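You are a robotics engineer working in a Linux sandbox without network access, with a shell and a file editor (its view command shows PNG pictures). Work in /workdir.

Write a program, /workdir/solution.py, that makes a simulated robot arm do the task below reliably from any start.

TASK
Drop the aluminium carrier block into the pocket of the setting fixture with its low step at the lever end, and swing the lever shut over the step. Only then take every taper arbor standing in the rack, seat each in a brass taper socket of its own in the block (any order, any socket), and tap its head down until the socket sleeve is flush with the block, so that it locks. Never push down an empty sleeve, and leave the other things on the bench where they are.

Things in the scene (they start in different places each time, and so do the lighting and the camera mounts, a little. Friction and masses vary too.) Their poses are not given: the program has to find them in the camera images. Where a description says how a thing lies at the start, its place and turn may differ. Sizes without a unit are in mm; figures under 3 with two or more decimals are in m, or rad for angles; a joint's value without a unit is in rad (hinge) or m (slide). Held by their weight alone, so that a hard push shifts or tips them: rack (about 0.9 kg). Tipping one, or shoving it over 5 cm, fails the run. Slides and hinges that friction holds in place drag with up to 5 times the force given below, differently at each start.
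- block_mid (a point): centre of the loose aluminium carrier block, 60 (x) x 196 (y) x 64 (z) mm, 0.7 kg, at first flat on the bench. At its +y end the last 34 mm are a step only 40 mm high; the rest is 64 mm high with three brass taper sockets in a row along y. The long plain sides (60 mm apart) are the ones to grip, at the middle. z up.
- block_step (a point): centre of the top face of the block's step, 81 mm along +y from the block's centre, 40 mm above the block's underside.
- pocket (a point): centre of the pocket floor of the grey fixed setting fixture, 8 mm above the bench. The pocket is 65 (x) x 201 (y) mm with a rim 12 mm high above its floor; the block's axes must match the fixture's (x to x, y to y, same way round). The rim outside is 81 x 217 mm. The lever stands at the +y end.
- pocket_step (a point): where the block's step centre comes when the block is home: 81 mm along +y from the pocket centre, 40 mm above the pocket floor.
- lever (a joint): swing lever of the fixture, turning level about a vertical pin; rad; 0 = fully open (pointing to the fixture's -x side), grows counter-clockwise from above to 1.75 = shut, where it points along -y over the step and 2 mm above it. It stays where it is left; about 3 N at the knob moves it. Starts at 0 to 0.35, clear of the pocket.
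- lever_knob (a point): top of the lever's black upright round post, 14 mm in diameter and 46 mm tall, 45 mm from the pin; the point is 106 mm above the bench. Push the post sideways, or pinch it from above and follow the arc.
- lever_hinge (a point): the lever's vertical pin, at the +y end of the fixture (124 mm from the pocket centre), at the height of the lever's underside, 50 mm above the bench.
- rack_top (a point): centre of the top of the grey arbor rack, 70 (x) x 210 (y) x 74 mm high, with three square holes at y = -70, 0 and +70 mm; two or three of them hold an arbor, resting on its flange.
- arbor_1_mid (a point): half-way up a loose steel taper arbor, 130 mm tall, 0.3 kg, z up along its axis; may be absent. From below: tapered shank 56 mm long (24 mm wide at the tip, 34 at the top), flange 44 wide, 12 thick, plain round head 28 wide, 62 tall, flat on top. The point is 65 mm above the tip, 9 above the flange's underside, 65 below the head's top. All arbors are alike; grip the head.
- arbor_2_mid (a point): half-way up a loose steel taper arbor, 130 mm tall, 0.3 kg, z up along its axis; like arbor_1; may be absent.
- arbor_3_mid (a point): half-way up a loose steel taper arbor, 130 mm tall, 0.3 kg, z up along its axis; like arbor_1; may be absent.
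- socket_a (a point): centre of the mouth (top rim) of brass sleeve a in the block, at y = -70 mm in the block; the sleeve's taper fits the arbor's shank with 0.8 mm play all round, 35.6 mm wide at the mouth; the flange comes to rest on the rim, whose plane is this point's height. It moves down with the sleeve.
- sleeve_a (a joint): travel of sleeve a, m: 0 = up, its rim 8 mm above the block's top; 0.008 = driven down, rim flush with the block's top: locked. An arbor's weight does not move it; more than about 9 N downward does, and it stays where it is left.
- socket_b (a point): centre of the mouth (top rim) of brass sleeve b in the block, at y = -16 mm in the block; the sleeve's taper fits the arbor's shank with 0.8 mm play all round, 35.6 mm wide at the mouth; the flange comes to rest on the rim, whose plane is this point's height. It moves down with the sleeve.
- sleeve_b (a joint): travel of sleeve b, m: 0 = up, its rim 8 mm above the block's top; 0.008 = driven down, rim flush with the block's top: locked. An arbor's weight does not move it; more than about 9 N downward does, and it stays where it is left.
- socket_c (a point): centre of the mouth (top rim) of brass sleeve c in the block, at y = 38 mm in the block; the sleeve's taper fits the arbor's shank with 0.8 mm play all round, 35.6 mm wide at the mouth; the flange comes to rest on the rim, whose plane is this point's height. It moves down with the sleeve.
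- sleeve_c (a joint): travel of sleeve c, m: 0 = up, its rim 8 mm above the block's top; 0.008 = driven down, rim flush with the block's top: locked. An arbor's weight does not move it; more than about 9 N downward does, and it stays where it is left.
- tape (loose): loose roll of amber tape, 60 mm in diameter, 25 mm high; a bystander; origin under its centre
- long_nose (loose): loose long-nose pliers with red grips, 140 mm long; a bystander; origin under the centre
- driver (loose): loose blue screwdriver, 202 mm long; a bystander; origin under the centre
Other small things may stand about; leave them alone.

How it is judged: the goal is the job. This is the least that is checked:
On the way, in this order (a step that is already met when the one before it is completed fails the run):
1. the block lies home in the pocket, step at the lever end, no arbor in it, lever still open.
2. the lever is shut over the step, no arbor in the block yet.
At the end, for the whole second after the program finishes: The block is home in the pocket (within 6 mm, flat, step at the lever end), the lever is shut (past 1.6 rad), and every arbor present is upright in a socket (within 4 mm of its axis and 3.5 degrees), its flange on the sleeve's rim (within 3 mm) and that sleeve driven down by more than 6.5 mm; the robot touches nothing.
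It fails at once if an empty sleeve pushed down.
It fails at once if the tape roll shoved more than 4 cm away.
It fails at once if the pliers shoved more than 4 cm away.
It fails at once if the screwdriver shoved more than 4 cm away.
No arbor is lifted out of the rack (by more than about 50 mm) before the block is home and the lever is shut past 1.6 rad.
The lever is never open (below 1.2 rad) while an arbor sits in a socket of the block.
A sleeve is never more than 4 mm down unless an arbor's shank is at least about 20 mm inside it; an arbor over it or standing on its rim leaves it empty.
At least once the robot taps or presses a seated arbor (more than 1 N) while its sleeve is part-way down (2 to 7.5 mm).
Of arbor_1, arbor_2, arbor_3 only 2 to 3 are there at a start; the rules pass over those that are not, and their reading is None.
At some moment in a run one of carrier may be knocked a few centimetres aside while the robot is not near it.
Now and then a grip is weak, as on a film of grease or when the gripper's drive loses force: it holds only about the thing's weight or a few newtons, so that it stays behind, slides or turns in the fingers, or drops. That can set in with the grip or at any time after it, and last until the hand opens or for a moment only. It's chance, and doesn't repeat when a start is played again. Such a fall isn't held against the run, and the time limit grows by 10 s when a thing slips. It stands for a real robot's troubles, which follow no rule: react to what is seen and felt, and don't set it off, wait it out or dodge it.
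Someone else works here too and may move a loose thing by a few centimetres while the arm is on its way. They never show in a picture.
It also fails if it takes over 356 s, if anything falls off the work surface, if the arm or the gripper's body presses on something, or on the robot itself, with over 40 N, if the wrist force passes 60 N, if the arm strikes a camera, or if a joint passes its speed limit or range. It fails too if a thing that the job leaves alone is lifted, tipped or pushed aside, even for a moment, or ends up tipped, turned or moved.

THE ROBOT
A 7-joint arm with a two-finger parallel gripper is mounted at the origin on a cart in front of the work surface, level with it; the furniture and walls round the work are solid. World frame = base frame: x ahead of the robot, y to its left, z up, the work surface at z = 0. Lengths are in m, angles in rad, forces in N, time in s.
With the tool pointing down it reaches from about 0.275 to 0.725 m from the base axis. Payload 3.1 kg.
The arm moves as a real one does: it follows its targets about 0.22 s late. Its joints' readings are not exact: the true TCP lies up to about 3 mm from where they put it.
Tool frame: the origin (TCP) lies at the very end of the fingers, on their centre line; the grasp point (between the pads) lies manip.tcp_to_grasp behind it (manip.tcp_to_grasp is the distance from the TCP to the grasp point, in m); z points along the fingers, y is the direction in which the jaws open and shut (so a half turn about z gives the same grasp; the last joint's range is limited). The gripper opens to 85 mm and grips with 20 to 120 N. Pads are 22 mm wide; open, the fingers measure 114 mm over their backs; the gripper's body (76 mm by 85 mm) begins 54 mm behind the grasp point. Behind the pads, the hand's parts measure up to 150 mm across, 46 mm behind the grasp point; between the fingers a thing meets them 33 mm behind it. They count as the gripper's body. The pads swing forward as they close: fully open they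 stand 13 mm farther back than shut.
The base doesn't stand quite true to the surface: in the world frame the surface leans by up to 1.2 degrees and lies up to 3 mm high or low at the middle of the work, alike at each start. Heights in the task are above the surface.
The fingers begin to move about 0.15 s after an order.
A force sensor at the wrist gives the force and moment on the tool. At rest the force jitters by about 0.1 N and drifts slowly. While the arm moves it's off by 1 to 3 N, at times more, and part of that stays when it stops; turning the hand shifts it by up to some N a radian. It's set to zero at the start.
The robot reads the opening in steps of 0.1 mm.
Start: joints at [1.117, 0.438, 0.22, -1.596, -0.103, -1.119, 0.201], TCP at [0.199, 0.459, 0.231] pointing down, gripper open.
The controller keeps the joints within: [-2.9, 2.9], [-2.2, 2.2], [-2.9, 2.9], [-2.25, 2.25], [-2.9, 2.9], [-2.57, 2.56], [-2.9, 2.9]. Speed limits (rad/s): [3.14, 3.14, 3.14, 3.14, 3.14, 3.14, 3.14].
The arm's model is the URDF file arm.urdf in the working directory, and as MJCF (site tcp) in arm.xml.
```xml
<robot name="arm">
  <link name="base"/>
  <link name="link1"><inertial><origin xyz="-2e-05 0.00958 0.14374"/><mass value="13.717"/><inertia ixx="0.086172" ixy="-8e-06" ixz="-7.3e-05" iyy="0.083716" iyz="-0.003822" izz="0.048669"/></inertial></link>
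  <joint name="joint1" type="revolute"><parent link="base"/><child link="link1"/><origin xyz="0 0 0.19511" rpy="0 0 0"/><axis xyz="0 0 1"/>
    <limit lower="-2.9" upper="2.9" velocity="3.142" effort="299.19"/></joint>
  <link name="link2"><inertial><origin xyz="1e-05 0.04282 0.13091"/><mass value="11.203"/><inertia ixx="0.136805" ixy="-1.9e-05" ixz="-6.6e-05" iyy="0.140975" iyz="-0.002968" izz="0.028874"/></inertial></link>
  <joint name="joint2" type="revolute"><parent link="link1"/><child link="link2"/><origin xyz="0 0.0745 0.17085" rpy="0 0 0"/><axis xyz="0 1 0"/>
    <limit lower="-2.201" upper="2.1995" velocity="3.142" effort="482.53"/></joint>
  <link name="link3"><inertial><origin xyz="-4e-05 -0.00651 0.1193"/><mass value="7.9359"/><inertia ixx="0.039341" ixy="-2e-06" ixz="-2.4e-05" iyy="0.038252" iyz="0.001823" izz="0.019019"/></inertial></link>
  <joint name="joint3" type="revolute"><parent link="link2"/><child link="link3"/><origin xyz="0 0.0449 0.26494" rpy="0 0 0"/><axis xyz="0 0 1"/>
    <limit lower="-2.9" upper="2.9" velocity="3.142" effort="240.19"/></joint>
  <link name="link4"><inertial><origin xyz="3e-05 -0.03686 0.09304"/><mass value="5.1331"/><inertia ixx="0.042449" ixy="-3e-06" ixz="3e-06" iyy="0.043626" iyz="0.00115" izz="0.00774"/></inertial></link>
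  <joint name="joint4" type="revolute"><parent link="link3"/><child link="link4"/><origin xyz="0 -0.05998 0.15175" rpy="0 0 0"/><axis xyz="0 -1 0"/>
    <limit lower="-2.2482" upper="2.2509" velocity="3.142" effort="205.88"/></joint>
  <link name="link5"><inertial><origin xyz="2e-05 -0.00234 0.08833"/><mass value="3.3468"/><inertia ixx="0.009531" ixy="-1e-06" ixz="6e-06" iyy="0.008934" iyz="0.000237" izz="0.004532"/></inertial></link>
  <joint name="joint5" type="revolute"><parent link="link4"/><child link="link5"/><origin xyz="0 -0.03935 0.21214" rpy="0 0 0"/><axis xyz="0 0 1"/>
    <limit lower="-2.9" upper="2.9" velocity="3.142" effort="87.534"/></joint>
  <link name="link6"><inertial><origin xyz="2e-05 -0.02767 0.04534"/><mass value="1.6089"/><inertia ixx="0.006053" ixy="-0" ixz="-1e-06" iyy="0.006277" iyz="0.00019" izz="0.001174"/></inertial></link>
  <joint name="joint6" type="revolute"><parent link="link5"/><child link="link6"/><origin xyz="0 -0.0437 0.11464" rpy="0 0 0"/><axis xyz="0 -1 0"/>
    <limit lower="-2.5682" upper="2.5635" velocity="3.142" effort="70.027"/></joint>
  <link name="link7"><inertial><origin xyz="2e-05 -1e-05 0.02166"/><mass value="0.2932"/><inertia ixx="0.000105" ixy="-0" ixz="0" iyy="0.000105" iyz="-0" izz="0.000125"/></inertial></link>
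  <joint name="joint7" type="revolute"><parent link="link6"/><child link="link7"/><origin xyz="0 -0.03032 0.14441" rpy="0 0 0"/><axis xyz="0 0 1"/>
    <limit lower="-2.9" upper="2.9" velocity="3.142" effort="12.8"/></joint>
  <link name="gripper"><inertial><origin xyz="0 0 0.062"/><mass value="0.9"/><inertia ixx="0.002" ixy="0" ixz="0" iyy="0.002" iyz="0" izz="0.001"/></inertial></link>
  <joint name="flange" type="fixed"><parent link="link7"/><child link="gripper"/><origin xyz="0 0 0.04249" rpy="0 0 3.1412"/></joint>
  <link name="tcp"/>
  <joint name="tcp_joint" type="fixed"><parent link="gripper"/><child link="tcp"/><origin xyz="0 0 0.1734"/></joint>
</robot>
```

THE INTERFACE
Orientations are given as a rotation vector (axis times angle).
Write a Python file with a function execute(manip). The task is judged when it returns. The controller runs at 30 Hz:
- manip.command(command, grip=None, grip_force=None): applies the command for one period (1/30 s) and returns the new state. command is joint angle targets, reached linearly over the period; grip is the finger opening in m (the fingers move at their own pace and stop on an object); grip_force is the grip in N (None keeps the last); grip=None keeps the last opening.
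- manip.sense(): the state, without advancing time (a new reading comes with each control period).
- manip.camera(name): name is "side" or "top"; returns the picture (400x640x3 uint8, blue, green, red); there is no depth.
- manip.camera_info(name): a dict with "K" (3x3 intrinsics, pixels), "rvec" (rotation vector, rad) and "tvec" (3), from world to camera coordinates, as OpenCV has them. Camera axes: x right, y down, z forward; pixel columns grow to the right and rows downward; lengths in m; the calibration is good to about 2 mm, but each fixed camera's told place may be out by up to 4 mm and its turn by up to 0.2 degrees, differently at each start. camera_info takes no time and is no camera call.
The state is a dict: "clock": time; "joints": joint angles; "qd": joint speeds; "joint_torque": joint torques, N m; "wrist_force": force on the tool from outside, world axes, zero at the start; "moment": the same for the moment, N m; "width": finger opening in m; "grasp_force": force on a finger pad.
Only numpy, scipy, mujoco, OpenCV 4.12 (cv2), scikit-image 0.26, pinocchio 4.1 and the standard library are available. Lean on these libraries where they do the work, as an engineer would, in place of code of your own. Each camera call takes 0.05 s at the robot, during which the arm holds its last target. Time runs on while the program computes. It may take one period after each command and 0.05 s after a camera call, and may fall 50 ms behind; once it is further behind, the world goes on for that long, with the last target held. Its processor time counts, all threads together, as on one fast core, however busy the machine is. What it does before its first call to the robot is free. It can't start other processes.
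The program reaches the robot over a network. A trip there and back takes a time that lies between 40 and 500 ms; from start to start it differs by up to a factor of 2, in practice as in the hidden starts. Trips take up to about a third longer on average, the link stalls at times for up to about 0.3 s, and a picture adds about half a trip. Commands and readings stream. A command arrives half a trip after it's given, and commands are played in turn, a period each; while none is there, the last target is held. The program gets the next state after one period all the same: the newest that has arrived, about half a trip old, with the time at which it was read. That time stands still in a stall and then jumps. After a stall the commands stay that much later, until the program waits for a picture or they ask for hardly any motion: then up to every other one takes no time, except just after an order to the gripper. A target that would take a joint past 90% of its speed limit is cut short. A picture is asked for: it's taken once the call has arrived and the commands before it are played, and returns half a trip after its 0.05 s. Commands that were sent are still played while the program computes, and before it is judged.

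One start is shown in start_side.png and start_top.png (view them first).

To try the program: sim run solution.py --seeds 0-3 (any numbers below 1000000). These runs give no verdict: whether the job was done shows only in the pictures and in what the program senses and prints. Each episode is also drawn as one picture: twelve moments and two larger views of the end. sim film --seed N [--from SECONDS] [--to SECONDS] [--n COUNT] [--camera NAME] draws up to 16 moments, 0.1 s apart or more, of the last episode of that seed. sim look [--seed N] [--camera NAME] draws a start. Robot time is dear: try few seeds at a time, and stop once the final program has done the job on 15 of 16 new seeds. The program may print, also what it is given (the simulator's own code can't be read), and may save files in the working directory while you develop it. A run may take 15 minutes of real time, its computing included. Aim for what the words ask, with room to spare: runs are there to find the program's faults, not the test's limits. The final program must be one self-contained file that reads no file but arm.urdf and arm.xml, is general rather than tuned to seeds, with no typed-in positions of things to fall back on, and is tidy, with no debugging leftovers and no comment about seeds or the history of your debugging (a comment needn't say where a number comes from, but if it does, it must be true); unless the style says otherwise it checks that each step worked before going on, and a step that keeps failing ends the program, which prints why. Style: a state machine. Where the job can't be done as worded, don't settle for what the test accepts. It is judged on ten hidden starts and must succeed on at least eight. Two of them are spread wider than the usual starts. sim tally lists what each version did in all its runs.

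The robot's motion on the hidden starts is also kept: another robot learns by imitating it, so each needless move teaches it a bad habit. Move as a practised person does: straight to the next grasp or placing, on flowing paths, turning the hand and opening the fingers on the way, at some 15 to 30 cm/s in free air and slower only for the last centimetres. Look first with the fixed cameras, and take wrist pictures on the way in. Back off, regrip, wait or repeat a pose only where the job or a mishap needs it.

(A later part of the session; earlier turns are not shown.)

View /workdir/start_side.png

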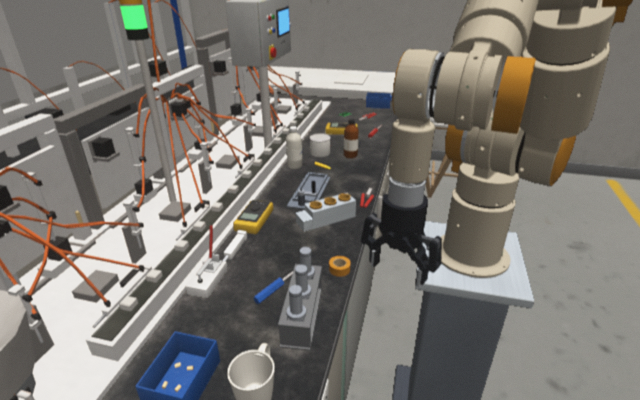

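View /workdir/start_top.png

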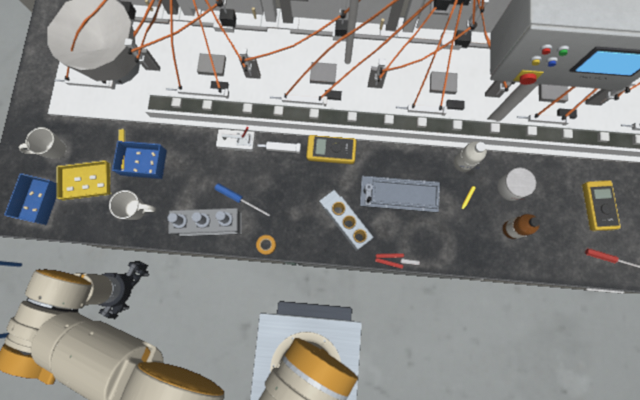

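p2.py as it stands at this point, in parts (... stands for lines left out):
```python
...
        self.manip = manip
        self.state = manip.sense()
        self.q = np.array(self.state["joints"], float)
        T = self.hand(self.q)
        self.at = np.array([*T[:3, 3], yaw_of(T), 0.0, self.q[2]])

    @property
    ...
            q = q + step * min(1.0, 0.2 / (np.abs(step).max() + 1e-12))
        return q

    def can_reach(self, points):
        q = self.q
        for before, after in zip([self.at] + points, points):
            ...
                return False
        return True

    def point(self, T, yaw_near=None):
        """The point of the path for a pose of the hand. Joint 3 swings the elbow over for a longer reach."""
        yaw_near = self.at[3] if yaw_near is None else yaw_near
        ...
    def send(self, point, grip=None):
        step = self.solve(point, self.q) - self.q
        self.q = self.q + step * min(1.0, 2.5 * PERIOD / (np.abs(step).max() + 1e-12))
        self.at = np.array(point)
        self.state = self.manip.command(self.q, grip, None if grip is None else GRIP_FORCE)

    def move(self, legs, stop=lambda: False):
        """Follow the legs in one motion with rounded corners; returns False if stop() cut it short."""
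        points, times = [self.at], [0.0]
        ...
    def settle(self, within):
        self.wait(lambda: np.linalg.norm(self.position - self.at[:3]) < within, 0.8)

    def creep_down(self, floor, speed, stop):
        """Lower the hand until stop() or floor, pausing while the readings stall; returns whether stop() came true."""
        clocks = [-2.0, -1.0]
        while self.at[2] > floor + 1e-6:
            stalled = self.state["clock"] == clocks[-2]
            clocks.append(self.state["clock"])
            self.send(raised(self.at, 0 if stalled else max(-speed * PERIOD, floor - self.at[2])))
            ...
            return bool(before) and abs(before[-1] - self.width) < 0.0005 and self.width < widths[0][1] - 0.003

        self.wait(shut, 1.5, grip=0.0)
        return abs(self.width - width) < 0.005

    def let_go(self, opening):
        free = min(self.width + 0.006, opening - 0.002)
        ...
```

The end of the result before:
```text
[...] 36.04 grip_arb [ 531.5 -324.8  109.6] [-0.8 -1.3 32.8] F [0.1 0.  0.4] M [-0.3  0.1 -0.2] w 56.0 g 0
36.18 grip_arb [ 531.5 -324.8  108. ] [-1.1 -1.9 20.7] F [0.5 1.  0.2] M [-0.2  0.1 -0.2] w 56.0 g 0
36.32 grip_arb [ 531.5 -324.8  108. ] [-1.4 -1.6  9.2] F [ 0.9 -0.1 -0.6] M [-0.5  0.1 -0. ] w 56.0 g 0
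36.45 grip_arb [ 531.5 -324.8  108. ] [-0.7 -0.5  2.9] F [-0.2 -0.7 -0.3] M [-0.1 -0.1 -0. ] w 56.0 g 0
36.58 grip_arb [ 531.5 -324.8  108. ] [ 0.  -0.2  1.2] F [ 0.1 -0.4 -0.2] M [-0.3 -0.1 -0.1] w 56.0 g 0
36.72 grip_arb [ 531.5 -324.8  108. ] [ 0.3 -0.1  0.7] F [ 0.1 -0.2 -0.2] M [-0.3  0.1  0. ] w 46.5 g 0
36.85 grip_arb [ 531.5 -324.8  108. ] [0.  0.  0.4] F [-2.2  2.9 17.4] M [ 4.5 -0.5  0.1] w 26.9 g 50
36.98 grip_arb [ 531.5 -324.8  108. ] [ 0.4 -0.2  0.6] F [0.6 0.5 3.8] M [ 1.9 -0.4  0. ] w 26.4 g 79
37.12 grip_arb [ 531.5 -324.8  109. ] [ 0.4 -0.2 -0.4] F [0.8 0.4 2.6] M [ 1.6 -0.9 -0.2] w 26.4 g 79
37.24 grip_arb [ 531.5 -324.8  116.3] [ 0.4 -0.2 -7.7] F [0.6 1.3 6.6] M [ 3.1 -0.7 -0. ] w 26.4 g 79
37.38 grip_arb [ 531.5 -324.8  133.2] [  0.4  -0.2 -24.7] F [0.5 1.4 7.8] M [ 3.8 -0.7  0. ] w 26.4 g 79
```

```bash
cd /workdir; python - <<'E'
s=open('p1.py').read()
s=s.replace("GRIP_FORCE = 80","GRIP_FORCE = 55").replace("lead=0.065","lead=0.076").replace("np.linalg.norm(eye) - shape.lead","np.linalg.norm((T[:3, :3] @ eye)[:2]) - shape.lead").replace('"""Distance of a shape from','"""Level distance of a shape from')
s=s.replace("self.arm.hulls(self.arm.q if joints is None else joints)","self.arm.hulls(self.arm.recent[0] if joints is None else joints)")
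s=s.replace('''        view.image = self.manip.camera(name).astype(np.float32)
''','''        view.image = self.manip.camera(name).astype(np.float32)
        self.arm.catch_up()
''')
a=s.index("    def best_for(");b=s.index("    def take_all")
s=s[:a]+'''    def take_best(self, *subjects):
        """The fewest pictures that show each subject, a list of parts, well."""
        return [self.take(name) for name in sorted({"top" if self.top_sees(parts, 0.8) else "side" for parts in subjects})]

'''+s[b:]
s=s.replace('''        if score > GOOD_MATCH and gap_between(T, old) < 0.002 and abs(yaw_of(relative(old, T))) < 0.02:
            return True
        places = search(views, outline, old[:2, 3], (0.09, 0.09), yaw_of(old) + np.array([-0.8, 0.8]), count=2)
        T, score = best_of(refine(views, build, guess, scenery=scenery)
                           for guess in [T] + [pose(x, y, 0, yaw) for x, y, yaw in places])
''','''        if score < GOOD_MATCH or gap_between(T, old) > 0.005:
            places = search(views, outline, old[:2, 3], (0.09, 0.09), yaw_of(old) + np.array([-0.8, 0.8]), count=2)
            T, score = best_of(refine(views, build, guess, scenery=scenery)
                               for guess in [T] + [pose(x, y, 0, yaw) for x, y, yaw in places])
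''').replace("Check that the block or the rack is where it was, or find it nearby;","Measure the block or the rack again, where it was or nearby;")
open('p1.py','w').write(s)
s=open('p2.py').read()
s=s.replace('''        T = self.hand(self.q)
        self.at =''','''        self.recent = deque([self.q], maxlen=7)  # the last targets: the lagging arm is at about the oldest
        T = self.hand(self.q)
        self.at =''').replace('''        self.at = np.array(point)
''','''        self.at = np.array(point)
        self.recent.append(self.q)
''').replace('''    def move(self''','''    def catch_up(self):
        """Note that time has passed without a command."""
        self.recent.extend([self.q] * self.recent.maxlen)
        self.state = self.manip.sense()

    def move(self''')
s=s.replace('''    def creep_down(self, floor, speed, stop):
        """Lower the hand until stop() or floor, pausing while the readings stall; returns whether stop() came true."""
        clocks = [-2.0, -1.0]
        while self.at[2] > floor + 1e-6:
''','''    def creep_down(self, floor, speed, stop):
        """Lower the hand until stop() or floor, pausing while the readings stall; returns whether stop() came true."""
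        clocks = [-2.0, -1.0]
        while self.at[2] > floor + 1e-6:
''')
open('p2.py','w').write(s)
E
sed -i 's/import Counter, namedtuple/import Counter, deque, namedtuple/' p1.py
cat > p3.py <<'E'
# ---------------------------------------------------------------- the job

HAND_LOAD = [(x, 0, 0.02, 0.0) for x in (-0.04, 0, 0.04)] + [(x, 0, 0.04, -0.06) for x in (-0.035, 0.035)]
BLOCK_LOAD = HAND_LOAD + [(0, y, 0.04, BLOCK_GRIP) for y in (-0.07, -0.025, 0.025, 0.07)]
ARBOR_LOAD = [(0, 0, 0.014, ARBOR_GRIP + SHANK)]
BLOCK_HOVER, ARBOR_HOVER = 0.035, SHANK + 0.02  # above their places, where held things are measured
SAFE_PUSH = 50  # N


class GiveUp(Exception):
    pass


class Job:
    """The state machine: each state is a method that does a step, checks it and returns the next state."""

    def __init__(self, manip):
        self.arm = Arm(manip)
        self.cameras = Cameras(manip, self.arm)
        self.scene = Scene()
        self.setbacks = Counter()
        self.offset = np.zeros(3)  # from where the cameras see a place to where the arm finds it
        self.grasp = None  # pose of the hand in the frame of the thing it holds
        self.place_yaw = None  # yaw of the hand, whole turns included, for putting that thing down
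        self.free_force = None  # the wrist's reading before the thing was gripped
        self.hole = self.socket = None  # where the arbor in work comes from and goes to
        self.lever_checked = False

    def run(self):
        state = self.survey
        try:
            while state:
                state = state()
        except GiveUp as reason:
            print(f"Stopped: {reason}.")

    # -- helpers

    def retry(self, trouble, state):
        self.setbacks[trouble] += 1
        if self.setbacks[trouble] >= TRIES:
            raise GiveUp(f"{trouble}, {TRIES} times")
        print(f"{self.arm.state['clock']:.1f} s: {trouble}.")
        return state

    def aim(self, T, yaw_near=None):
        """The path point that puts the hand at a pose seen by the cameras."""
        return self.arm.point(pose(*self.offset) @ T, yaw_near)

    def seen_hand(self):
        return pose(*-self.offset) @ pose(*self.arm.at[:5])

    def grips(self, T):
        """The path points for the same grip at T, half turns apart, with the least turn of the hand first."""
        near = self.aim(T)[3]
        options = [self.aim(T @ pose(yaw=k * np.pi), near + k * np.pi) for k in range(-2, 3)]
        return sorted(options, key=lambda option: abs(option[3] - self.arm.at[3]))

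    def choose(self, plans, what):
        for plan in plans:
            if self.arm.can_reach(plan):
                return plan
        raise GiveUp(f"{what} is out of reach")

    def travel(self, goal, grip=None, first=()):
        """Take the empty hand to goal, after the legs first that free it."""
        start = first[-1].point if first else self.arm.at
        self.arm.move([*first, *route(start, goal, HAND_LOAD, self.scene.obstacles(), grip)])

    def take_hold(self, point, depth, width):
        """Go the last depth straight along the fingers to point, and grip; returns whether the thing is held."""
        arm = self.arm
        self.free_force = arm.force
        before = np.r_[apply(pose(*point[:5]), (0, 0, depth)), point[3:]]
        if not arm.move([Leg(before, NEAR), Leg(point, NEAR)], lambda: arm.force[2] - self.free_force[2] > 8):
            arm.move([Leg(before)])
            return False
        arm.settle(0.015)
        return arm.close_on(width)

    def carry(self, legs, width):
        """Move with a thing in the hand; returns False if it is lost or runs into something."""
        arm = self.arm
        return arm.move(legs, lambda: not arm.holds(width) or np.linalg.norm(arm.force - self.free_force) > 28)

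    def set_down(self, floor, speed):
        """Lower the held thing until it bears on something, or to floor."""
        arm = self.arm
        hanging = arm.force[2]
        if arm.creep_down(floor, speed, lambda: arm.force[2] - hanging > 3.5):
            arm.send(at_height(arm.at, arm.position[2]))

    def stand_back(self, centre, reach):
        """Let go, move the arm just far enough to uncover a piece of the bench, and take both pictures."""
        arm = self.arm
        region = [(centre[0] + x * reach[0], centre[1] + y * reach[1], 0.03)
                  for x in np.linspace(-1, 1, 7) for y in np.linspace(-1, 1, 11)]
        stands = []
        for bearing in np.arange(-1.0, 1.3, 0.2):
            stand = np.array([0.45 * np.cos(bearing), 0.45 * np.sin(bearing), 0.22, 0, 0, -0.3])
            stand[3] = np.clip(arm.at[3], bearing - 3.5, bearing + 0.5)
            hidden = 1 - self.cameras.preview("top", arm.joints_at([stand])[-1]).share_seen(region)
            stands.append((stand, -np.linalg.norm(stand[:2] - arm.at[:2]) - 10 * hidden))
        arm.let_go(min(WIDE_OPEN, max(arm.width + 0.02, 0.04)))
        self.travel(best_of(stands)[0], first=[Leg(at_height(arm.at, max(arm.at[2], 0.18)))])
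        arm.settle(0.02)
        return [self.cameras.take("top"), self.cameras.take("side")]

    # -- the block

    def survey(self):
        missing = self.scene.survey(self.cameras)
        if missing:
            return self.retry(f"the {missing} was not found", self.survey)
        return self.reach_block

    def block_plan(self):
        """Points for gripping the block and for placing it, with the least turning that the wrist allows."""
        scene, plans = self.scene, []
        turn = wrap(yaw_of(scene.home) - yaw_of(scene.block))
        for grip in self.grips(scene.block @ pose(z=BLOCK_GRIP)):
            for way in (turn, turn - np.copysign(2 * np.pi, turn)):
                place = self.aim(scene.home @ pose(z=BLOCK_GRIP))
                place[3] = grip[3] + way
                plans.append([grip, place])
        plans.sort(key=lambda plan: abs(plan[0][3] - self.arm.at[3]) + 2 * abs(plan[1][3] - plan[0][3]))
        return self.choose(plans, "the block or the pocket")

    def reach_block(self):
        """Go over the block and look again, as it may have been moved meanwhile."""
        scene = self.scene
        self.travel(raised(self.block_plan()[0], 0.065), WIDE_OPEN)
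        if not scene.track("block", self.cameras.take_best(scene.block_parts(scene.block))):
            return self.retry("the block is not where it was", self.find_block)
        return self.grip_block

    def grip_block(self):
        grip, place = self.block_plan()
        if not self.take_hold(grip, 0.055, BLOCK_WIDTH):
            return self.retry("the fingers missed the block", self.find_block)
        self.grasp, self.place_yaw = pose(z=BLOCK_GRIP, yaw=place[3] - yaw_of(self.scene.home)), place[3]
        return self.carry_block

    def carry_block(self):
        """Bring the block over the pocket, a little back from the lever."""
        arm, scene = self.arm, self.scene
        hover = self.aim(scene.home @ pose(0, -0.010, BLOCK_HOVER) @ self.grasp, self.place_yaw)
        legs = route(raised(arm.at, 0.05), raised(hover, 0.015), BLOCK_LOAD, scene.obstacles("block"))
        if self.carry([Leg(raised(arm.at, 0.01), NEAR), *legs, Leg(hover, NEAR)], BLOCK_WIDTH):
            return self.place_block
        if arm.holds(BLOCK_WIDTH):
            return self.retry("the block ran into something", self.carry_block)
        return self.retry("the block slipped from the fingers", self.find_block)

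    def place_block(self):
        arm, scene = self.arm, self.scene
        arm.settle(0.003)
        views = self.cameras.take_all(scene.block_parts(scene.home))
        held = scene.find_held_block(views, self.seen_hand() @ np.linalg.inv(self.grasp))
        if held is None or not arm.holds(BLOCK_WIDTH):
            return self.retry("the block was not seen in the hand", self.find_block)
        self.grasp = relative(held, self.seen_hand())
        home = self.aim(scene.home @ self.grasp)
        rim = POCKET_RIM - POCKET_FLOOR
        if self.carry([Leg(raised(home, rim + 0.009), NEAR), Leg(raised(home, rim + 0.002), NEAR / 3)], BLOCK_WIDTH):
            self.set_down(home[2] - 0.003, CREEP)
        if not arm.holds(BLOCK_WIDTH):
            return self.retry("the block slipped from the fingers", self.find_block)
        if arm.at[2] - home[2] > 0.008:
            arm.move([Leg(raised(arm.at, 0.012), NEAR)])
            return self.retry("the block caught on the rim", self.place_block)
        arm.let_go(WIDE_OPEN)
        # The jaws centre the block, so where the cameras saw it between them gives their offset from the arm.
        self.offset += scene.home[:3, 0] * self.grasp[0, 3]
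        scene.block = scene.home
        return self.reach_lever

    def find_block(self):
        scene = self.scene
        centre = (self.arm.position[:2] + scene.block[:2, 3]) / 2
        reach = np.abs(centre - scene.block[:2, 3]) + 0.12
        if not scene.find_block(self.stand_back(centre, reach), centre, reach):
            return self.retry("the block was not found upright", self.find_block)
        return self.reach_lever if scene.block_is_home() else self.reach_block

    # -- the lever

    def lever_sweep(self):
        """Points that straddle the knob and then push it round with one pad."""
        start, slack = self.scene.lever, KNOB_OPEN / 2 - KNOB_RADIUS
        stations = [(start, 0.0)] + [(angle, slack) for angle in np.linspace(start, LEVER_SHUT, 12)]
        poses = [self.scene.lever_pose(angle) @ pose(KNOB_ARM, lead, KNOB_GRIP, np.pi / 2) for angle, lead in stations]
        plans = ([np.r_[self.aim(T)[:3], first[3] + angle - start, first[4:]] for T, (angle, _) in zip(poses, stations)]
                 for first in self.grips(poses[0]))
        return self.choose(plans, "the lever")

    def reach_lever(self):
        arm, scene = self.arm, self.scene
        self.travel(at_height(self.lever_sweep()[0], KNOB_TOP + 0.02), KNOB_OPEN,
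                    first=[Leg(at_height(arm.at, max(arm.at[2], 0.1)))])
        if not (scene.track("block", self.cameras.take_best(scene.block_parts(scene.block))) and scene.block_is_home()):
            return self.retry("the block is not home", self.find_block)
        return self.shut_lever

    def shut_lever(self):
        """The arm gives way under the lever's drag, so the target runs on until the hand itself has arrived."""
        arm = self.arm
        *sweep, end = self.lever_sweep()
        along = np.r_[self.scene.fixture[:3, 0], 0, 0, 0]
        free = arm.force

        def arrived():
            return (end[:3] - arm.position) @ along[:3] < 0.0035 or np.linalg.norm(arm.force - free) > 42

        arm.move([Leg(sweep[0], NEAR), *(Leg(point, 0.07) for point in sweep[1:]), Leg(end, 0.03),
                  Leg(end + 0.02 * along, 0.01)], arrived)
        arm.move([Leg(raised(end - 0.008 * along, 0.004), NEAR)])
        self.scene.lever, self.lever_checked = LEVER_SHUT, False
        return self.reach_arbor

    # -- the arbors

    def arbor_plan(self):
        """Points for gripping the arbor and for seating it, both with the jaws across the row."""
        grips = self.grips(self.scene.in_hole(self.hole) @ pose(z=ARBOR_GRIP))
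        seat = self.aim(self.scene.in_socket(self.socket) @ pose(z=ARBOR_GRIP))
        plans = ([grip, np.r_[seat[:3], grip[3] + wrap(seat[3] - grip[3], np.pi), seat[4:]]] for grip in grips)
        return self.choose(plans, "an arbor or its socket")

    def reach_arbor(self):
        """Go over the next arbor and look again. Near arbors go to far sockets, so that none passes over another."""
        arm, scene = self.arm, self.scene
        self.hole = min(scene.holes, key=lambda hole: gap_between(scene.in_hole(hole), scene.block))
        empty = sorted(set(range(3)) - set(scene.sleeves), key=lambda s: gap_between(scene.in_socket(s), scene.rack))
        self.socket = empty[len(scene.holes) - 1]
        self.travel(at_height(self.arbor_plan()[0], RACK_TOP + HEAD_TOP + 0.022), ARBOR_OPEN,
                    first=[Leg(at_height(arm.at, max(arm.at[2], KNOB_TOP + 0.03)))])
        rack, lever = scene.rack_parts(scene.rack), scene.fixture_parts(scene.fixture)[1:]
        views = self.cameras.take_best(rack) if self.lever_checked else self.cameras.take_best(rack, lever)
        if not self.lever_checked:
            scene.find_lever(views, np.linspace(0, LEVER_SHUT, 12))
            if scene.lever < LEVER_SHUT - 0.09:
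                return self.retry("the lever is not shut", self.reach_lever)
            self.lever_checked = True
        if not scene.track("rack", views):
            return self.retry("the rack is not where it was", self.find_rack)
        return self.grip_arbor

    def find_rack(self):
        if not self.scene.track("rack", self.stand_back(self.scene.rack[:2, 3], (0.12, 0.18))):
            return self.retry("the rack was not found", self.find_rack)
        return self.reach_arbor

    def grip_arbor(self):
        grip, seat = self.arbor_plan()
        self.scene.holes.remove(self.hole)
        if not self.take_hold(grip, 0.05, HEAD_WIDTH):
            return self.retry("the fingers missed an arbor", self.find_arbor)
        self.grasp, self.place_yaw = pose(z=ARBOR_GRIP, yaw=seat[3] - yaw_of(self.scene.block)), seat[3]
        return self.carry_arbor

    def carry_arbor(self):
        arm, scene = self.arm, self.scene
        hover = self.aim(scene.in_socket(self.socket) @ pose(z=ARBOR_HOVER) @ self.grasp, self.place_yaw)
        clear = at_height(arm.at, max(arm.at[2] + 0.02, hover[2] + 0.01))
        legs = [Leg(raised(arm.at, 0.015), NEAR), Leg(clear, 0.2), *route(clear, hover, ARBOR_LOAD, scene.obstacles())]
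        if self.carry(legs, HEAD_WIDTH):
            return self.seat_arbor
        if arm.holds(HEAD_WIDTH):
            return self.retry("an arbor ran into something", self.carry_arbor)
        return self.retry("an arbor slipped from the fingers", self.find_arbor)

    def seat_arbor(self):
        arm, scene = self.arm, self.scene
        arm.settle(0.003)
        expected = self.seen_hand() @ np.linalg.inv(self.grasp)
        held, sure = scene.find_held_arbor(self.cameras.take_all([(ARBOR, expected)]), expected)
        if not arm.holds(HEAD_WIDTH):
            return self.retry("an arbor slipped from the fingers", self.find_arbor)
        if not scene.block_is_home():
            return self.retry("the block has left the pocket", self.seat_arbor)
        seat = self.aim(scene.in_socket(self.socket) @ relative(held, self.seen_hand()))
        clear = self.carry([Leg(raised(seat, SHANK + 0.005), NEAR / 2)], HEAD_WIDTH) if not sure else True
        if clear and not sure:  # feel the way past the rim, which a tip that missed would push down
            self.set_down(seat[2] + SHANK - 0.006, CREEP)
            clear = arm.at[2] < seat[2] + SHANK - 0.005
        entry = at_height(seat, min(arm.at[2], seat[2] + SHANK + 0.01))
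        if clear and self.carry([Leg(entry, NEAR / 2), Leg(raised(seat, 0.012), NEAR), Leg(raised(seat, 0.003), NEAR / 3)],
                                HEAD_WIDTH):
            self.set_down(seat[2] - 0.001, 1.5 * CREEP)
        if not arm.holds(HEAD_WIDTH):
            return self.retry("an arbor slipped from the fingers", self.find_arbor)
        if arm.at[2] - seat[2] > 0.025:
            return self.retry("an arbor did not go into its socket", self.carry_arbor)
        arm.let_go(HEAD_WIDTH + 0.016)
        scene.sleeves[self.socket] = 0.0
        return self.tap_arbor

    def tap_arbor(self):
        """Press on the head with the shut fingertips until the force rises as the sleeve meets its stop."""
        arm, scene = self.arm, self.scene
        flush = POCKET_FLOOR + SOCKET_RIM - SLEEVE_TRAVEL + HEAD_TOP
        arm.move([Leg(at_height(arm.at, flush + SLEEVE_TRAVEL + 0.006), 0.2)])
        arm.wait(lambda: arm.width < HEAD_WIDTH + 0.012, 0.6, grip=0.0)
        free, drags = arm.force[2], []

        def push():
            return arm.force[2] - free

        def nearly_down():
            drags.append(push())
            return push() > SAFE_PUSH - 15 or arm.at[2] < bottom - push() / ARM_STIFFNESS

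        if not arm.creep_down(flush - 0.008, 0.01, lambda: push() > 3):
            del scene.sleeves[self.socket]
            return self.retry("no arbor was felt in the socket", self.find_arbor)
        bottom = max(arm.position[2] - SLEEVE_TRAVEL, flush - 0.002)
        arm.creep_down(flush - 0.008, 0.01, nearly_down)
        locked = False
        while not locked and arm.at[2] > flush - 0.012 and push() < SAFE_PUSH:
            # The nearer the force is to its limit the slower, as the arm runs on for a while after it is told to stop.
            speed = np.interp(push(), (15, 42), (0.003, 0.0007))
            arm.send(raised(arm.at, -speed * PERIOD))
            left = arm.position[2] - bottom
            if left > 0.001:
                drags.append(push())
            locked = left < 0.001 and push() > min(max(drags) + 5, SAFE_PUSH - 1)
        print("   TAP", round(bottom*1e3,1), round(arm.position[2]*1e3,1), round(max(drags),1))
        locked = locked and arm.position[2] < flush + 0.004
        arm.send(at_height(arm.at, arm.position[2] + 0.001))
        if not locked:
            return self.retry("a sleeve did not go all the way down", self.tap_arbor)
        scene.sleeves[self.socket] = SLEEVE_TRAVEL
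        return self.reach_arbor if scene.holes else self.finish

    def find_arbor(self):
        self.stand_back((0.52, 0), (0.18, 0.45))

    def finish(self):
        """Lift the hand clear and check the whole job in a last look."""
        arm, scene = self.arm, self.scene
        arm.move([Leg(raised(arm.at, 0.06))])
        views = self.cameras.take_best(scene.block_parts(scene.block))
        scene.find_lever(views, [scene.lever])
        if not (scene.track("block", views) and scene.block_is_home()):
            raise GiveUp("the block and its arbors do not look right at the end")
        print(f"Done: {len(scene.sleeves)} arbors locked, lever at {scene.lever:.2f} rad.")
        return None


def execute(manip):
    Job(manip).run()
E
python - <<'E'
s=open('/workdir/p1.py').read()
s=s.replace("TRIES = 4","ARM_STIFFNESS = 20e3  # N/m, downward, in the stiffest postures\nTRIES = 4")
s=s.replace("def track(self, name, views):","def track(self, name, views, held=()):").replace("old, scenery = getattr(self, name), self.parts(name)","old, scenery = getattr(self, name), [*self.parts(name), *held]")
s=s.rstrip()+'''

    def find_block(self, views, centre, reach):
        """Find the block upright, though perhaps propped on something; returns whether it was seen."""
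        scenery = self.parts("block")
        T, score = best_of(refine(views, alone(BLOCK), pose(x, y, 0, yaw), tuple(STEPS), scenery, rounds=16)
                           for x, y, yaw in search(views[:1], BLOCK_OUTLINE, centre, reach, (0, 2 * np.pi), count=2))
        if score < GOOD_MATCH:
            return False
        self.block = T
        if self.block_is_home():
            self.block = self.home
        elif T[2, 3] < 0.003:
            self.block = pose(*T[:2, 3], 0, yaw_of(T))
        self.find_lever(views, np.linspace(0, LEVER_SHUT, 12))
        return True

    def find_held_block(self, views, expected):
        """The pose of the block in the hand, or None.

        One camera can't tell lower from nearer, so the block is taken to be at its height unless it is far out."""
        scenery = self.parts("block")
        stereo = len(views) > 1
        T, score = refine(views, alone(BLOCK), expected, ("x", "y", "yaw", "rx") + ("z",) * stereo, scenery)
        if score < GOOD_MATCH or gap_between(T, expected) > 0.015:
            guesses = [expected @ pose(z=0.05 - drop, rx=tilt) @ pose(z=-0.05)
                       for drop in np.arange(0, 0.035, 0.006) for tilt in np.linspace(-0.4, 0.4, 9)]
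            guess = max(guesses, key=lambda G: match(views[-1:], [(BLOCK, G)], scenery))
            T, score = best_of([(T, score), refine(views, alone(BLOCK), guess, ("x", "z", "yaw", "rx") + ("y",) * stereo, scenery)])
        return T if score > FAIR_MATCH else None

    def find_held_arbor(self, views, expected):
        """Measure the block and the arbor held over it; returns the arbor's pose and whether that is sure."""
        self.track("block", views, [(ARBOR, expected)])
        scenery = self.parts()
        stereo = len(views) > 1
        T, score = refine(views, alone(ARBOR), expected, ("x", "y") + ("z",) * stereo, scenery)
        if score > GOOD_MATCH and gap_between(T, expected) < 0.006:
            return T, True
        guess = max((expected @ pose(z=-drop) for drop in np.arange(0, 0.04, 0.004)),
                    key=lambda G: match(views[-1:], [(ARBOR, G)], scenery))
        T, score = refine(views, alone(ARBOR), guess, ("x", "z") + ("y",) * stereo, scenery)
        return (T if score > FAIR_MATCH else expected), False


'''
open('/workdir/p1.py','w').write(s)
s=open('/workdir/p2.py').read()
a=s.index("    def can_reach");b=s.index("    def point(")
s=s[:a]+'''    def joints_at(self, points):
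        """The joint angles at each of the points, if the hand went through them from where it is."""
        q, found = self.q, []
        for before, after in zip([self.at] + points, points):
            count = 2 + int(np.abs((after - before) * (15, 15, 15, 3, 3, 3)).max())
            for point in np.linspace(before, after, count)[1:]:
                q = self.solve(point, q, 6)
            found.append(q)
        return found

    def can_reach(self, points):
        return all((np.abs(q) < self.model.jnt_range[:, 1] - 0.1).all()
                   and np.linalg.norm(self.hand(q)[:3, 3] - point[:3]) < 0.003
                   for q, point in zip(self.joints_at(points), points))

'''+s[b:]
s=s.replace('''        return abs(self.width - width) < 0.005
''','''        return self.holds(width)

    def holds(self, width):
        return abs(self.width - width) < 0.006
''')
open('/workdir/p2.py','w').write(s)
E
time ./run.sh 4-11
```

```text
seed 4: ran (53.94 s, 1.31 s of it while the program computed)
  peaks (forces smoothed over 0.04 s; joint_speed as a share of its limit): {'wrist_N': 21.95, 'joint_speed': 0.62}
  printed:
      0.0 survey Fmax 0 z 230.1 lever 0.18
          fit 1 xyyaw [-0.1 -0.1  0. ] [ 0. -0.  0.] 0.97
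      0.5 reach_block Fmax 6 z 96.0 lever 0.18
      3.7 grip_block Fmax 12 z 31.0 lever 0.18
      5.6 carry_block Fmax 12 z 74.0 lever 0.18
          fit 1 xyyawrx [-1.8  5.1  0. ] [-1.4 -0.   0.4] 0.97
      8.6 place_block Fmax 10 z 42.5 lever 0.18
          fit 1 xyyaw [-0.5  0.9  0. ] [ 0.  0. -0.] 0.91
      12.7 reach_lever Fmax 4 z 126.0 lever 0.18
      14.6 shut_lever Fmax 22 z 90.0 lever 1.75
          fit 2 xyyaw [-0.  -0.2  0. ] [0. 0. 0.] 0.93
      18.0 reach_arbor Fmax 3 z 170.0 lever 1.75
      21.4 grip_arbor Fmax 6 z 108.0 lever 1.75
      23.4 carry_arbor Fmax 9 z 190.0 lever 1.75
          fit 1 xyyaw [0.1 0.8 0. ] [0.  0.  0.1] 0.92
          fit 1 xy [-1.8  3.8  0. ] [ 0.  0. -0.] 0.91
      26.9 seat_arbor Fmax 9 z 113.0 lever 1.75
       TAP 145.3 145.7 9.3
      30.0 tap_arbor Fmax 15 z 146.7 lever 1.75
          fit 1 xyyaw [-2.9 -0.5  0. ] [ 0.   0.  -0.3] 0.93
      33.4 reach_arbor Fmax 19 z 170.0 lever 1.75
      37.3 grip_arbor Fmax 3 z 108.0 lever 1.75
      39.1 carry_arbor Fmax 8 z 190.0 lever 1.75
          fit 1 xyyaw [ 0.4 -0.4  0. ] [0.  0.  0.1] 0.91
          fit 1 xy [-2.1  6.1  0. ] [ 0.  0. -0.] 0.92
          fit 1 xz [ 0.3 -0.   0.6] [ 0.  0. -0.] 0.92
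      42.8 seat_arbor Fmax 5 z 116.4 lever 1.75
       TAP 145.6 145.7 9.8
      48.1 tap_arbor Fmax 15 z 146.7 lever 1.75
          fit 1 xyyaw [-0.7  1.7  0. ] [0.  0.  0.5] 0.88
    Done: 2 arbors locked, lever at 1.76 rad.
      51.5 finish Fmax 20 z 206.7 lever 1.76
    data/r_1799218468174516628.pkl
seed 5: ran (64.87 s, 1.42 s of it while the program computed)
  peaks (forces smoothed over 0.04 s; joint_speed as a share of its limit): {'wrist_N': 22.6, 'joint_speed': 0.55}; upsets: ['carrier knocked at 22.8 s']
  printed:
      0.0 survey Fmax 0 z 230.1 lever 0.05
          fit 1 xyyaw [-0.3  0.2  0. ] [ 0.  -0.   0.1] 0.97
      0.6 reach_block Fmax 3 z 96.0 lever 0.05
      3.9 grip_block Fmax 22 z 31.0 lever 0.05
      5.7 carry_block Fmax 13 z 74.0 lever 0.05
          fit 2 xyyawrxz [-1.1 -0.2 -0.9] [-0.5 -0.   0.1] 0.97
      7.4 place_block Fmax 13 z 40.4 lever 0.05
          fit 1 xyyaw [0.3 0.4 0. ] [ 0.   0.  -0.1] 0.95
      12.6 reach_lever Fmax 3 z 126.0 lever 0.05
      14.7 shut_lever Fmax 16 z 90.0 lever 1.75
          fit 1 xyyaw [ 0.  -0.3  0. ] [ 0.  -0.   0.1] 0.94
      18.4 reach_arbor Fmax 13 z 170.0 lever 1.75
      21.2 grip_arbor Fmax 7 z 108.0 lever 1.75
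      23.2 carry_arbor Fmax 8 z 190.0 lever 1.75
          fit 2 xyyaw [ 2.2 -0.1  0. ] [0.  0.  0.3] 0.95
          fit 2 xyz [-0.5 -1.3 -0.1] [ 0.  0. -0.] 0.96
      26.0 seat_arbor Fmax 5 z 113.1 lever 1.75
       TAP 145.1 145.1 9.8
      29.7 tap_arbor Fmax 16 z 146.1 lever 1.75
          fit 1 xyyaw [1.8 0.2 0. ] [ 0.  -0.   1.1] 0.95
      33.3 reach_arbor Fmax 21 z 170.0 lever 1.75
      36.2 grip_arbor Fmax 16 z 108.0 lever 1.75
      38.2 carry_arbor Fmax 8 z 190.0 lever 1.75
          fit 1 xyyaw [-0.1 -0.   0. ] [ 0.  0. -0.] 0.94
          fit 1 xy [-0.1 -2.8  0. ] [0. 0. 0.] 0.96
      40.9 seat_arbor Fmax 5 z 113.0 lever 1.75
       TAP 145.2 145.2 8.6
      44.1 tap_arbor Fmax 16 z 146.2 lever 1.75
          fit 1 xyyaw [ 2.5 -0.2  0. ] [ 0.  -0.   0.3] 0.97
      47.7 reach_arbor Fmax 21 z 170.0 lever 1.75
      50.6 grip_arbor Fmax 11 z 108.0 lever 1.75
      52.4 carry_arbor Fmax 8 z 190.0 lever 1.75
          fit 1 xyyaw [-0.2  0.5  0. ] [ 0.   0.  -0.1] 0.94
          fit 1 xy [ 0.1 -2.6  0. ] [ 0.  0. -0.] 0.96
      55.2 seat_arbor Fmax 7 z 113.0 lever 1.75
       TAP 145.4 145.3 9.5
      58.8 tap_arbor Fmax 16 z 146.3 lever 1.75
          fit 1 xyyaw [0.  0.1 0. ] [0.  0.  0.1] 0.94
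    Done: 3 arbors locked, lever at 1.75 rad.
      62.3 finish Fmax 23 z 206.3 lever 1.75
    data/r_1799218512834687600.pkl
seed 6: ran (69.46 s, 1.27 s of it while the program computed)
  peaks (forces smoothed over 0.04 s; joint_speed as a share of its limit): {'wrist_N': 20.14, 'joint_speed': 0.54}; upsets: ['carrier knocked at 18.9 s']
  printed:
      0.0 survey Fmax 0 z 230.1 lever 0.30
          fit 1 xyyaw [ 0.1 -0.   0. ] [ 0.  -0.  -0.1] 0.97
      0.5 reach_block Fmax 6 z 96.0 lever 0.30
      4.2 grip_block Fmax 16 z 31.0 lever 0.30
      6.0 carry_block Fmax 12 z 74.0 lever 0.30
          fit 1 xyyawrx [1.3 0.8 0. ] [-1.1 -0.   0. ] 0.96
      8.4 place_block Fmax 9 z 41.3 lever 0.30
          fit 1 xyyaw [0.7 0.9 0. ] [ 0.   0.  -0.1] 0.93
      12.9 reach_lever Fmax 3 z 126.0 lever 0.30
      14.8 shut_lever Fmax 15 z 90.0 lever 1.75
          fit 2 xyyaw [-0.1  0.   0. ] [ 0. -0. -0.] 0.95
      17.9 reach_arbor Fmax 6 z 170.0 lever 1.75
      21.2 grip_arbor Fmax 7 z 108.0 lever 1.75
      23.1 carry_arbor Fmax 10 z 190.0 lever 1.75
          fit 1 xyyaw [-0.2  0.9  0. ] [0.  0.  0.2] 0.94
          fit 1 xy [-3.3  3.   0. ] [0. 0. 0.] 0.75
          fit 1 xz [-1.1  0.  -1.2] [0. 0. 0.] 0.74
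      26.7 seat_arbor Fmax 4 z 114.2 lever 1.75
       TAP 145.5 145.6 9.4
      32.0 tap_arbor Fmax 16 z 146.6 lever 1.75
          fit 1 xyyaw [1.9 0.5 0. ] [ 0.  -0.  -1.6] 0.96
      35.7 reach_arbor Fmax 19 z 170.0 lever 1.75
      39.4 grip_arbor Fmax 6 z 108.0 lever 1.75
      41.1 carry_arbor Fmax 9 z 190.0 lever 1.75
          fit 1 xyyaw [0.2 0.  0. ] [0.  0.  0.2] 0.94
          fit 1 xy [-0.4  1.7  0. ] [ 0.  0. -0.] 0.86
      44.7 seat_arbor Fmax 10 z 113.0 lever 1.75
       TAP 145.1 145.6 9.0
      47.9 tap_arbor Fmax 15 z 146.6 lever 1.75
          fit 1 xyyaw [4.1 1.1 0. ] [ 0.  -0.  -0.4] 0.97
      51.4 reach_arbor Fmax 19 z 170.0 lever 1.75
      55.1 grip_arbor Fmax 5 z 108.0 lever 1.75
      56.9 carry_arbor Fmax 8 z 190.0 lever 1.75
          fit 1 xyyaw [-0.   0.1  0. ] [0. 0. 0.] 0.94
          fit 1 xy [-0.9  0.3  0. ] [ 0.  0. -0.] 0.90
      60.6 seat_arbor Fmax 11 z 113.0 lever 1.75
       TAP 145.1 145.7 9.9
      63.6 tap_arbor Fmax 16 z 146.7 lever 1.75
          fit 1 xyyaw [-0.1 -0.1  0. ] [ 0.   0.  -0.1] 0.94
    Done: 3 arbors locked, lever at 1.75 rad.
      67.1 finish Fmax 21 z 206.7 lever 1.75
    data/r_1799218514477065213.pkl
seed 7: ran (64.69 s, 1.3 s of it while the program computed)
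  peaks (forces smoothed over 0.04 s; joint_speed as a share of its limit): {'wrist_N': 23.49, 'joint_speed': 0.55}; upsets: ['carrier knocked at 20.6 s']
  printed:
      0.0 survey Fmax 0 z 230.1 lever 0.31
          fit 1 xyyaw [-0.1  0.4  0. ] [ 0.   0.  -0.4] 0.96
      0.5 reach_block Fmax 3 z 96.0 lever 0.31
      4.2 grip_block Fmax 20 z 31.0 lever 0.31
      6.0 carry_block Fmax 10 z 74.0 lever 0.31
          fit 2 xyyawrxz [-2.1 -1.5 -1.2] [0.  0.  0.2] 0.96
      8.0 place_block Fmax 13 z 41.0 lever 0.31
          fit 1 xyyaw [-0.1  0.7  0. ] [0.  0.  0.3] 0.95
      13.5 reach_lever Fmax 4 z 126.0 lever 0.31
      15.6 shut_lever Fmax 24 z 90.0 lever 1.75
          fit 1 xyyaw [ 0.2 -0.1  0. ] [ 0. -0. -0.] 0.93
      19.0 reach_arbor Fmax 4 z 170.0 lever 1.76
      21.9 grip_arbor Fmax 6 z 108.0 lever 1.76
      23.7 carry_arbor Fmax 8 z 190.0 lever 1.76
          fit 1 xyyaw [-1.7  1.   0. ] [ 0.  0. -0.] 0.90
          fit 1 xy [-0.2 -1.   0. ] [ 0.  0. -0.] 0.96
      26.6 seat_arbor Fmax 5 z 113.0 lever 1.76
       TAP 145.2 145.2 9.2
      29.7 tap_arbor Fmax 16 z 146.2 lever 1.76
          fit 1 xyyaw [ 0.4 -0.3  0. ] [ 0.  -0.   0.5] 0.94
      33.3 reach_arbor Fmax 21 z 170.0 lever 1.76
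      36.1 grip_arbor Fmax 6 z 108.0 lever 1.76
      37.9 carry_arbor Fmax 9 z 190.0 lever 1.76
          fit 1 xyyaw [-0.3  0.   0. ] [ 0.   0.  -0.2] 0.90
          fit 1 xy [ 0.4 -2.3  0. ] [ 0.  0. -0.] 0.95
      40.7 seat_arbor Fmax 5 z 113.0 lever 1.76
       TAP 145.3 145.3 8.9
      44.0 tap_arbor Fmax 15 z 146.3 lever 1.76
          fit 1 xyyaw [0.6 0.1 0. ] [ 0.  -0.   0.1] 0.97
      47.7 reach_arbor Fmax 24 z 170.0 lever 1.76
      50.7 grip_arbor Fmax 7 z 108.0 lever 1.76
      52.5 carry_arbor Fmax 8 z 190.0 lever 1.76
          fit 1 xyyaw [-0.1  0.3  0. ] [ 0.   0.  -0.1] 0.90
          fit 1 xy [ 0.4 -1.5  0. ] [ 0.  0. -0.] 0.94
      55.3 seat_arbor Fmax 4 z 113.0 lever 1.76
       TAP 145.5 145.4 7.4
      58.5 tap_arbor Fmax 14 z 146.4 lever 1.76
          fit 1 xyyaw [0.1 0.  0. ] [0.  0.  0.2] 0.91
    Done: 3 arbors locked, lever at 1.76 rad.
      62.2 finish Fmax 22 z 206.4 lever 1.76
    data/r_1799218511200877361.pkl
seed 8: stopped at 28.55 s: the force at the wrist passed 60 N (28.55 s, 1.07 s of it while the program computed)
  peaks (forces smoothed over 0.04 s; joint_speed as a share of its limit): {'wrist_N': 62.61, 'joint_speed': 0.59}; upsets: ['carrier was moved 16 mm at 3.6 s', 'carrier knocked at 27.4 s']
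  printed:
      0.0 survey Fmax 0 z 230.1 lever 0.05
          fit 1 xyyaw [-2.7 -0.4  0. ] [ 0.  -0.   0.1] 0.30
          fit 1 xyyaw [-12.3   1.4   0. ] [ 0.  -0.  -0.1] 0.97
          fit 1 xyyaw [-0.4  3.3  0. ] [ 0.  -0.   0.7] 0.97
          fit 1 xyyaw [ 0.4 -0.2  0. ] [ 0.  -0.  -0.2] 0.37
      0.4 reach_block Fmax 6 z 96.0 lever 0.05
      4.3 grip_block Fmax 17 z 31.0 lever 0.05
      6.3 carry_block Fmax 15 z 74.0 lever 0.05
          fit 1 xyyawrx [ 0.1 -1.8  0. ] [-0.5 -0.   0.4] 0.96
      8.7 place_block Fmax 12 z 40.6 lever 0.05
          fit 1 xyyaw [ 0.2 -1.5  0. ] [ 0.   0.  -0.1] 0.95
      13.3 reach_lever Fmax 4 z 126.0 lever 0.05
      15.4 shut_lever Fmax 16 z 90.0 lever 1.75
          fit 2 xyyaw [ 0.1 -0.1  0. ] [ 0.  0. -0.] 0.95
      18.6 reach_arbor Fmax 4 z 170.0 lever 1.75
      21.7 grip_arbor Fmax 10 z 108.0 lever 1.75
      23.5 carry_arbor Fmax 9 z 190.0 lever 1.75
          fit 1 xyyaw [-0.3  0.3  0. ] [ 0.   0.  -0.1] 0.95
          fit 1 xy [0.1 2.9 0. ] [0. 0. 0.] 0.90
    data/r_1799218550206687469.pkl
seed 9: ran (66.38 s, 1.47 s of it while the program computed)
  peaks (forces smoothed over 0.04 s; joint_speed as a share of its limit): {'wrist_N': 22.0, 'joint_speed': 0.54}; upsets: ['carrier was moved 22 mm at 3.0 s', 'carrier knocked at 49.6 s']
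  printed:
      0.0 survey Fmax 0 z 230.1 lever 0.05
          fit 1 xyyaw [-0.3 -0.6  0. ] [0.  0.  0.1] 0.52
          fit 1 xyyaw [-4.  -2.5  0. ] [0. 0. 2.] 0.49
          fit 1 xyyaw [-1.8 -3.2  0. ] [0.  0.  0.9] 0.97
          fit 1 xyyaw [-1.9  1.6  0. ] [0.  0.  1.6] 0.73
      0.4 reach_block Fmax 4 z 96.0 lever 0.05
      3.6 grip_block Fmax 9 z 31.0 lever 0.05
      5.6 carry_block Fmax 13 z 74.0 lever 0.05
          fit 2 xyyawrxz [ 1.3 -1.7 -1.2] [-0.4 -0.   0.4] 0.96
      7.4 place_block Fmax 9 z 39.6 lever 0.05
          fit 1 xyyaw [0.8 0.  0. ] [ 0.   0.  -0.2] 0.96
      12.4 reach_lever Fmax 3 z 126.0 lever 0.05
      14.4 shut_lever Fmax 23 z 90.0 lever 1.75
          fit 2 xyyaw [0.2 0.8 0. ] [ 0.  0. -0.] 0.95
      17.9 reach_arbor Fmax 3 z 170.0 lever 1.75
      21.7 grip_arbor Fmax 16 z 108.0 lever 1.75
      23.5 carry_arbor Fmax 7 z 190.0 lever 1.75
          fit 1 xyyaw [-0.5  1.4  0. ] [0.  0.  0.2] 0.95
          fit 1 xy [-0.5 -0.6  0. ] [0. 0. 0.] 0.92
      26.9 seat_arbor Fmax 5 z 113.0 lever 1.75
       TAP 145.0 145.0 8.9
      30.0 tap_arbor Fmax 15 z 146.0 lever 1.75
          fit 1 xyyaw [-0.1  1.6  0. ] [0.  0.  0.2] 0.94
      33.5 reach_arbor Fmax 19 z 170.0 lever 1.75
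      37.0 grip_arbor Fmax 5 z 108.0 lever 1.75
      38.8 carry_arbor Fmax 10 z 190.0 lever 1.75
          fit 1 xyyaw [-0.2  1.3  0. ] [0. 0. 0.] 0.95
          fit 1 xy [-0.4 -1.1  0. ] [ 0.  0. -0.] 0.91
      42.1 seat_arbor Fmax 5 z 113.0 lever 1.75
       TAP 145.1 145.1 9.3
      45.1 tap_arbor Fmax 15 z 146.1 lever 1.75
          fit 1 xyyaw [0.  1.8 0. ] [0.  0.  0.2] 0.93
      48.6 reach_arbor Fmax 18 z 170.0 lever 1.75
      52.0 grip_arbor Fmax 5 z 108.0 lever 1.75
      53.7 carry_arbor Fmax 9 z 190.0 lever 1.75
          fit 1 xyyaw [-2.  -1.2  0. ] [0. 0. 0.] 0.93
          fit 1 xy [-0.4 -0.   0. ] [0. 0. 0.] 0.93
      57.1 seat_arbor Fmax 5 z 113.0 lever 1.75
       TAP 145.2 145.2 9.6
      60.2 tap_arbor Fmax 16 z 146.2 lever 1.75
          fit 1 xyyaw [0.2 0.7 0. ] [0.  0.  0.2] 0.93
    Done: 3 arbors locked, lever at 1.75 rad.
      64.0 finish Fmax 21 z 206.2 lever 1.75
    data/r_1799218724787274368.pkl
seed 10: ran (48.36 s, 1.07 s of it while the program computed)
  peaks (forces smoothed over 0.04 s; joint_speed as a share of its limit): {'wrist_N': 20.65, 'joint_speed': 0.49}
  printed:
      0.0 survey Fmax 0 z 230.1 lever 0.16
          fit 1 xyyaw [ 0.3 -0.3  0. ] [ 0.  -0.   0.1] 0.98
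      0.4 reach_block Fmax 3 z 96.0 lever 0.16
      3.7 grip_block Fmax 31 z 31.0 lever 0.16
      5.4 carry_block Fmax 15 z 74.0 lever 0.16
          fit 1 xyyawrx [-0.1  7.8  0. ] [-0.7 -0.   0.6] 0.96
      8.2 place_block Fmax 10 z 42.0 lever 0.16
          fit 1 xyyaw [-0.5  0.1  0. ] [ 0.   0.  -0.2] 0.95
      12.3 reach_lever Fmax 4 z 126.0 lever 0.16
      14.4 shut_lever Fmax 20 z 90.0 lever 1.75
          fit 2 xyyaw [0.  0.1 0. ] [0. 0. 0.] 0.96
      17.7 reach_arbor Fmax 4 z 170.0 lever 1.75
      20.6 grip_arbor Fmax 19 z 108.0 lever 1.75
      22.4 carry_arbor Fmax 8 z 190.0 lever 1.75
          fit 1 xyyaw [0.2 0.2 0. ] [0.  0.  0.1] 0.96
          fit 1 xy [-1.6  2.2  0. ] [ 0.  0. -0.] 0.89
      25.6 seat_arbor Fmax 9 z 113.0 lever 1.75
       TAP 145.1 145.8 9.1
      28.6 tap_arbor Fmax 14 z 146.8 lever 1.75
          fit 1 xyyaw [-2.8  0.   0. ] [ 0.   0.  -0.3] 0.96
      31.7 reach_arbor Fmax 19 z 170.0 lever 1.75
      35.0 grip_arbor Fmax 7 z 108.0 lever 1.75
      36.7 carry_arbor Fmax 9 z 190.0 lever 1.75
          fit 1 xyyaw [ 0.5 -1.2  0. ] [0.  0.  0.2] 0.96
          fit 1 xy [-1.3  1.6  0. ] [ 0.  0. -0.] 0.91
      40.0 seat_arbor Fmax 10 z 113.0 lever 1.75
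       TAP 144.9 145.8 9.9
      42.9 tap_arbor Fmax 16 z 146.8 lever 1.75
          fit 1 xyyaw [0.1 0.  0. ] [ 0.   0.  -0.1] 0.96
    Done: 2 arbors locked, lever at 1.76 rad.
      46.0 finish Fmax 21 z 206.8 lever 1.76
    data/r_1799218662675612829.pkl
seed 11: ran (19.91 s, 1.43 s of it while the program computed)
  peaks (forces smoothed over 0.04 s; joint_speed as a share of its limit): {'wrist_N': 14.47, 'joint_speed': 0.3}
  printed:
      0.0 survey Fmax 0 z 230.1 lever 0.31
          fit 1 xyyaw [-0.4  0.6  0. ] [ 0.  -0.   0.3] 0.94
      0.4 reach_block Fmax 4 z 96.0 lever 0.31
      4.5 grip_block Fmax 31 z 31.0 lever 0.31
      6.2 carry_block Fmax 16 z 74.0 lever 0.31
          fit 1 xyyawrx [2.5 1.  0. ] [-0.7 -0.   0.9] 0.92
    10.9 s: the block caught on the rim.
      8.3 place_block Fmax 12 z 64.3 lever 0.31
          fit 1 xyyawrx [-3.7  4.4  0. ] [ 0.3 -0.  -0.3] 0.91
    13.5 s: the block caught on the rim.
      10.9 place_block Fmax 13 z 63.9 lever 0.31
          fit 1 xyyawrx [0.2 0.1 0. ] [0.3 0.  0.5] 0.91
    16.0 s: the block caught on the rim.
      13.5 place_block Fmax 10 z 63.9 lever 0.31
          fit 1 xyyawrx [ 0.  -1.3  0. ] [-0.6  0.  -0.4] 0.91
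    Stopped: the block caught on the rim, 4 times
    data/r_1799218573848229709.pkl
seed 4 drawn, picture: /workdir/pics/film_29_4.png
seed 5 drawn, picture: /workdir/pics/film_29_5.png
seed 6 drawn, picture: /workdir/pics/film_29_6.png
seed 7 drawn, picture: /workdir/pics/film_29_7.png
seed 8 drawn, picture: /workdir/pics/film_29_8.png
seed 9 drawn, picture: /workdir/pics/film_29_9.png
seed 10 drawn, picture: /workdir/pics/film_29_10.png
seed 11 drawn, picture: /workdir/pics/film_29_11.png
8 run

real	7m4.157s
user	0m0.069s
sys	0m0.033s
```

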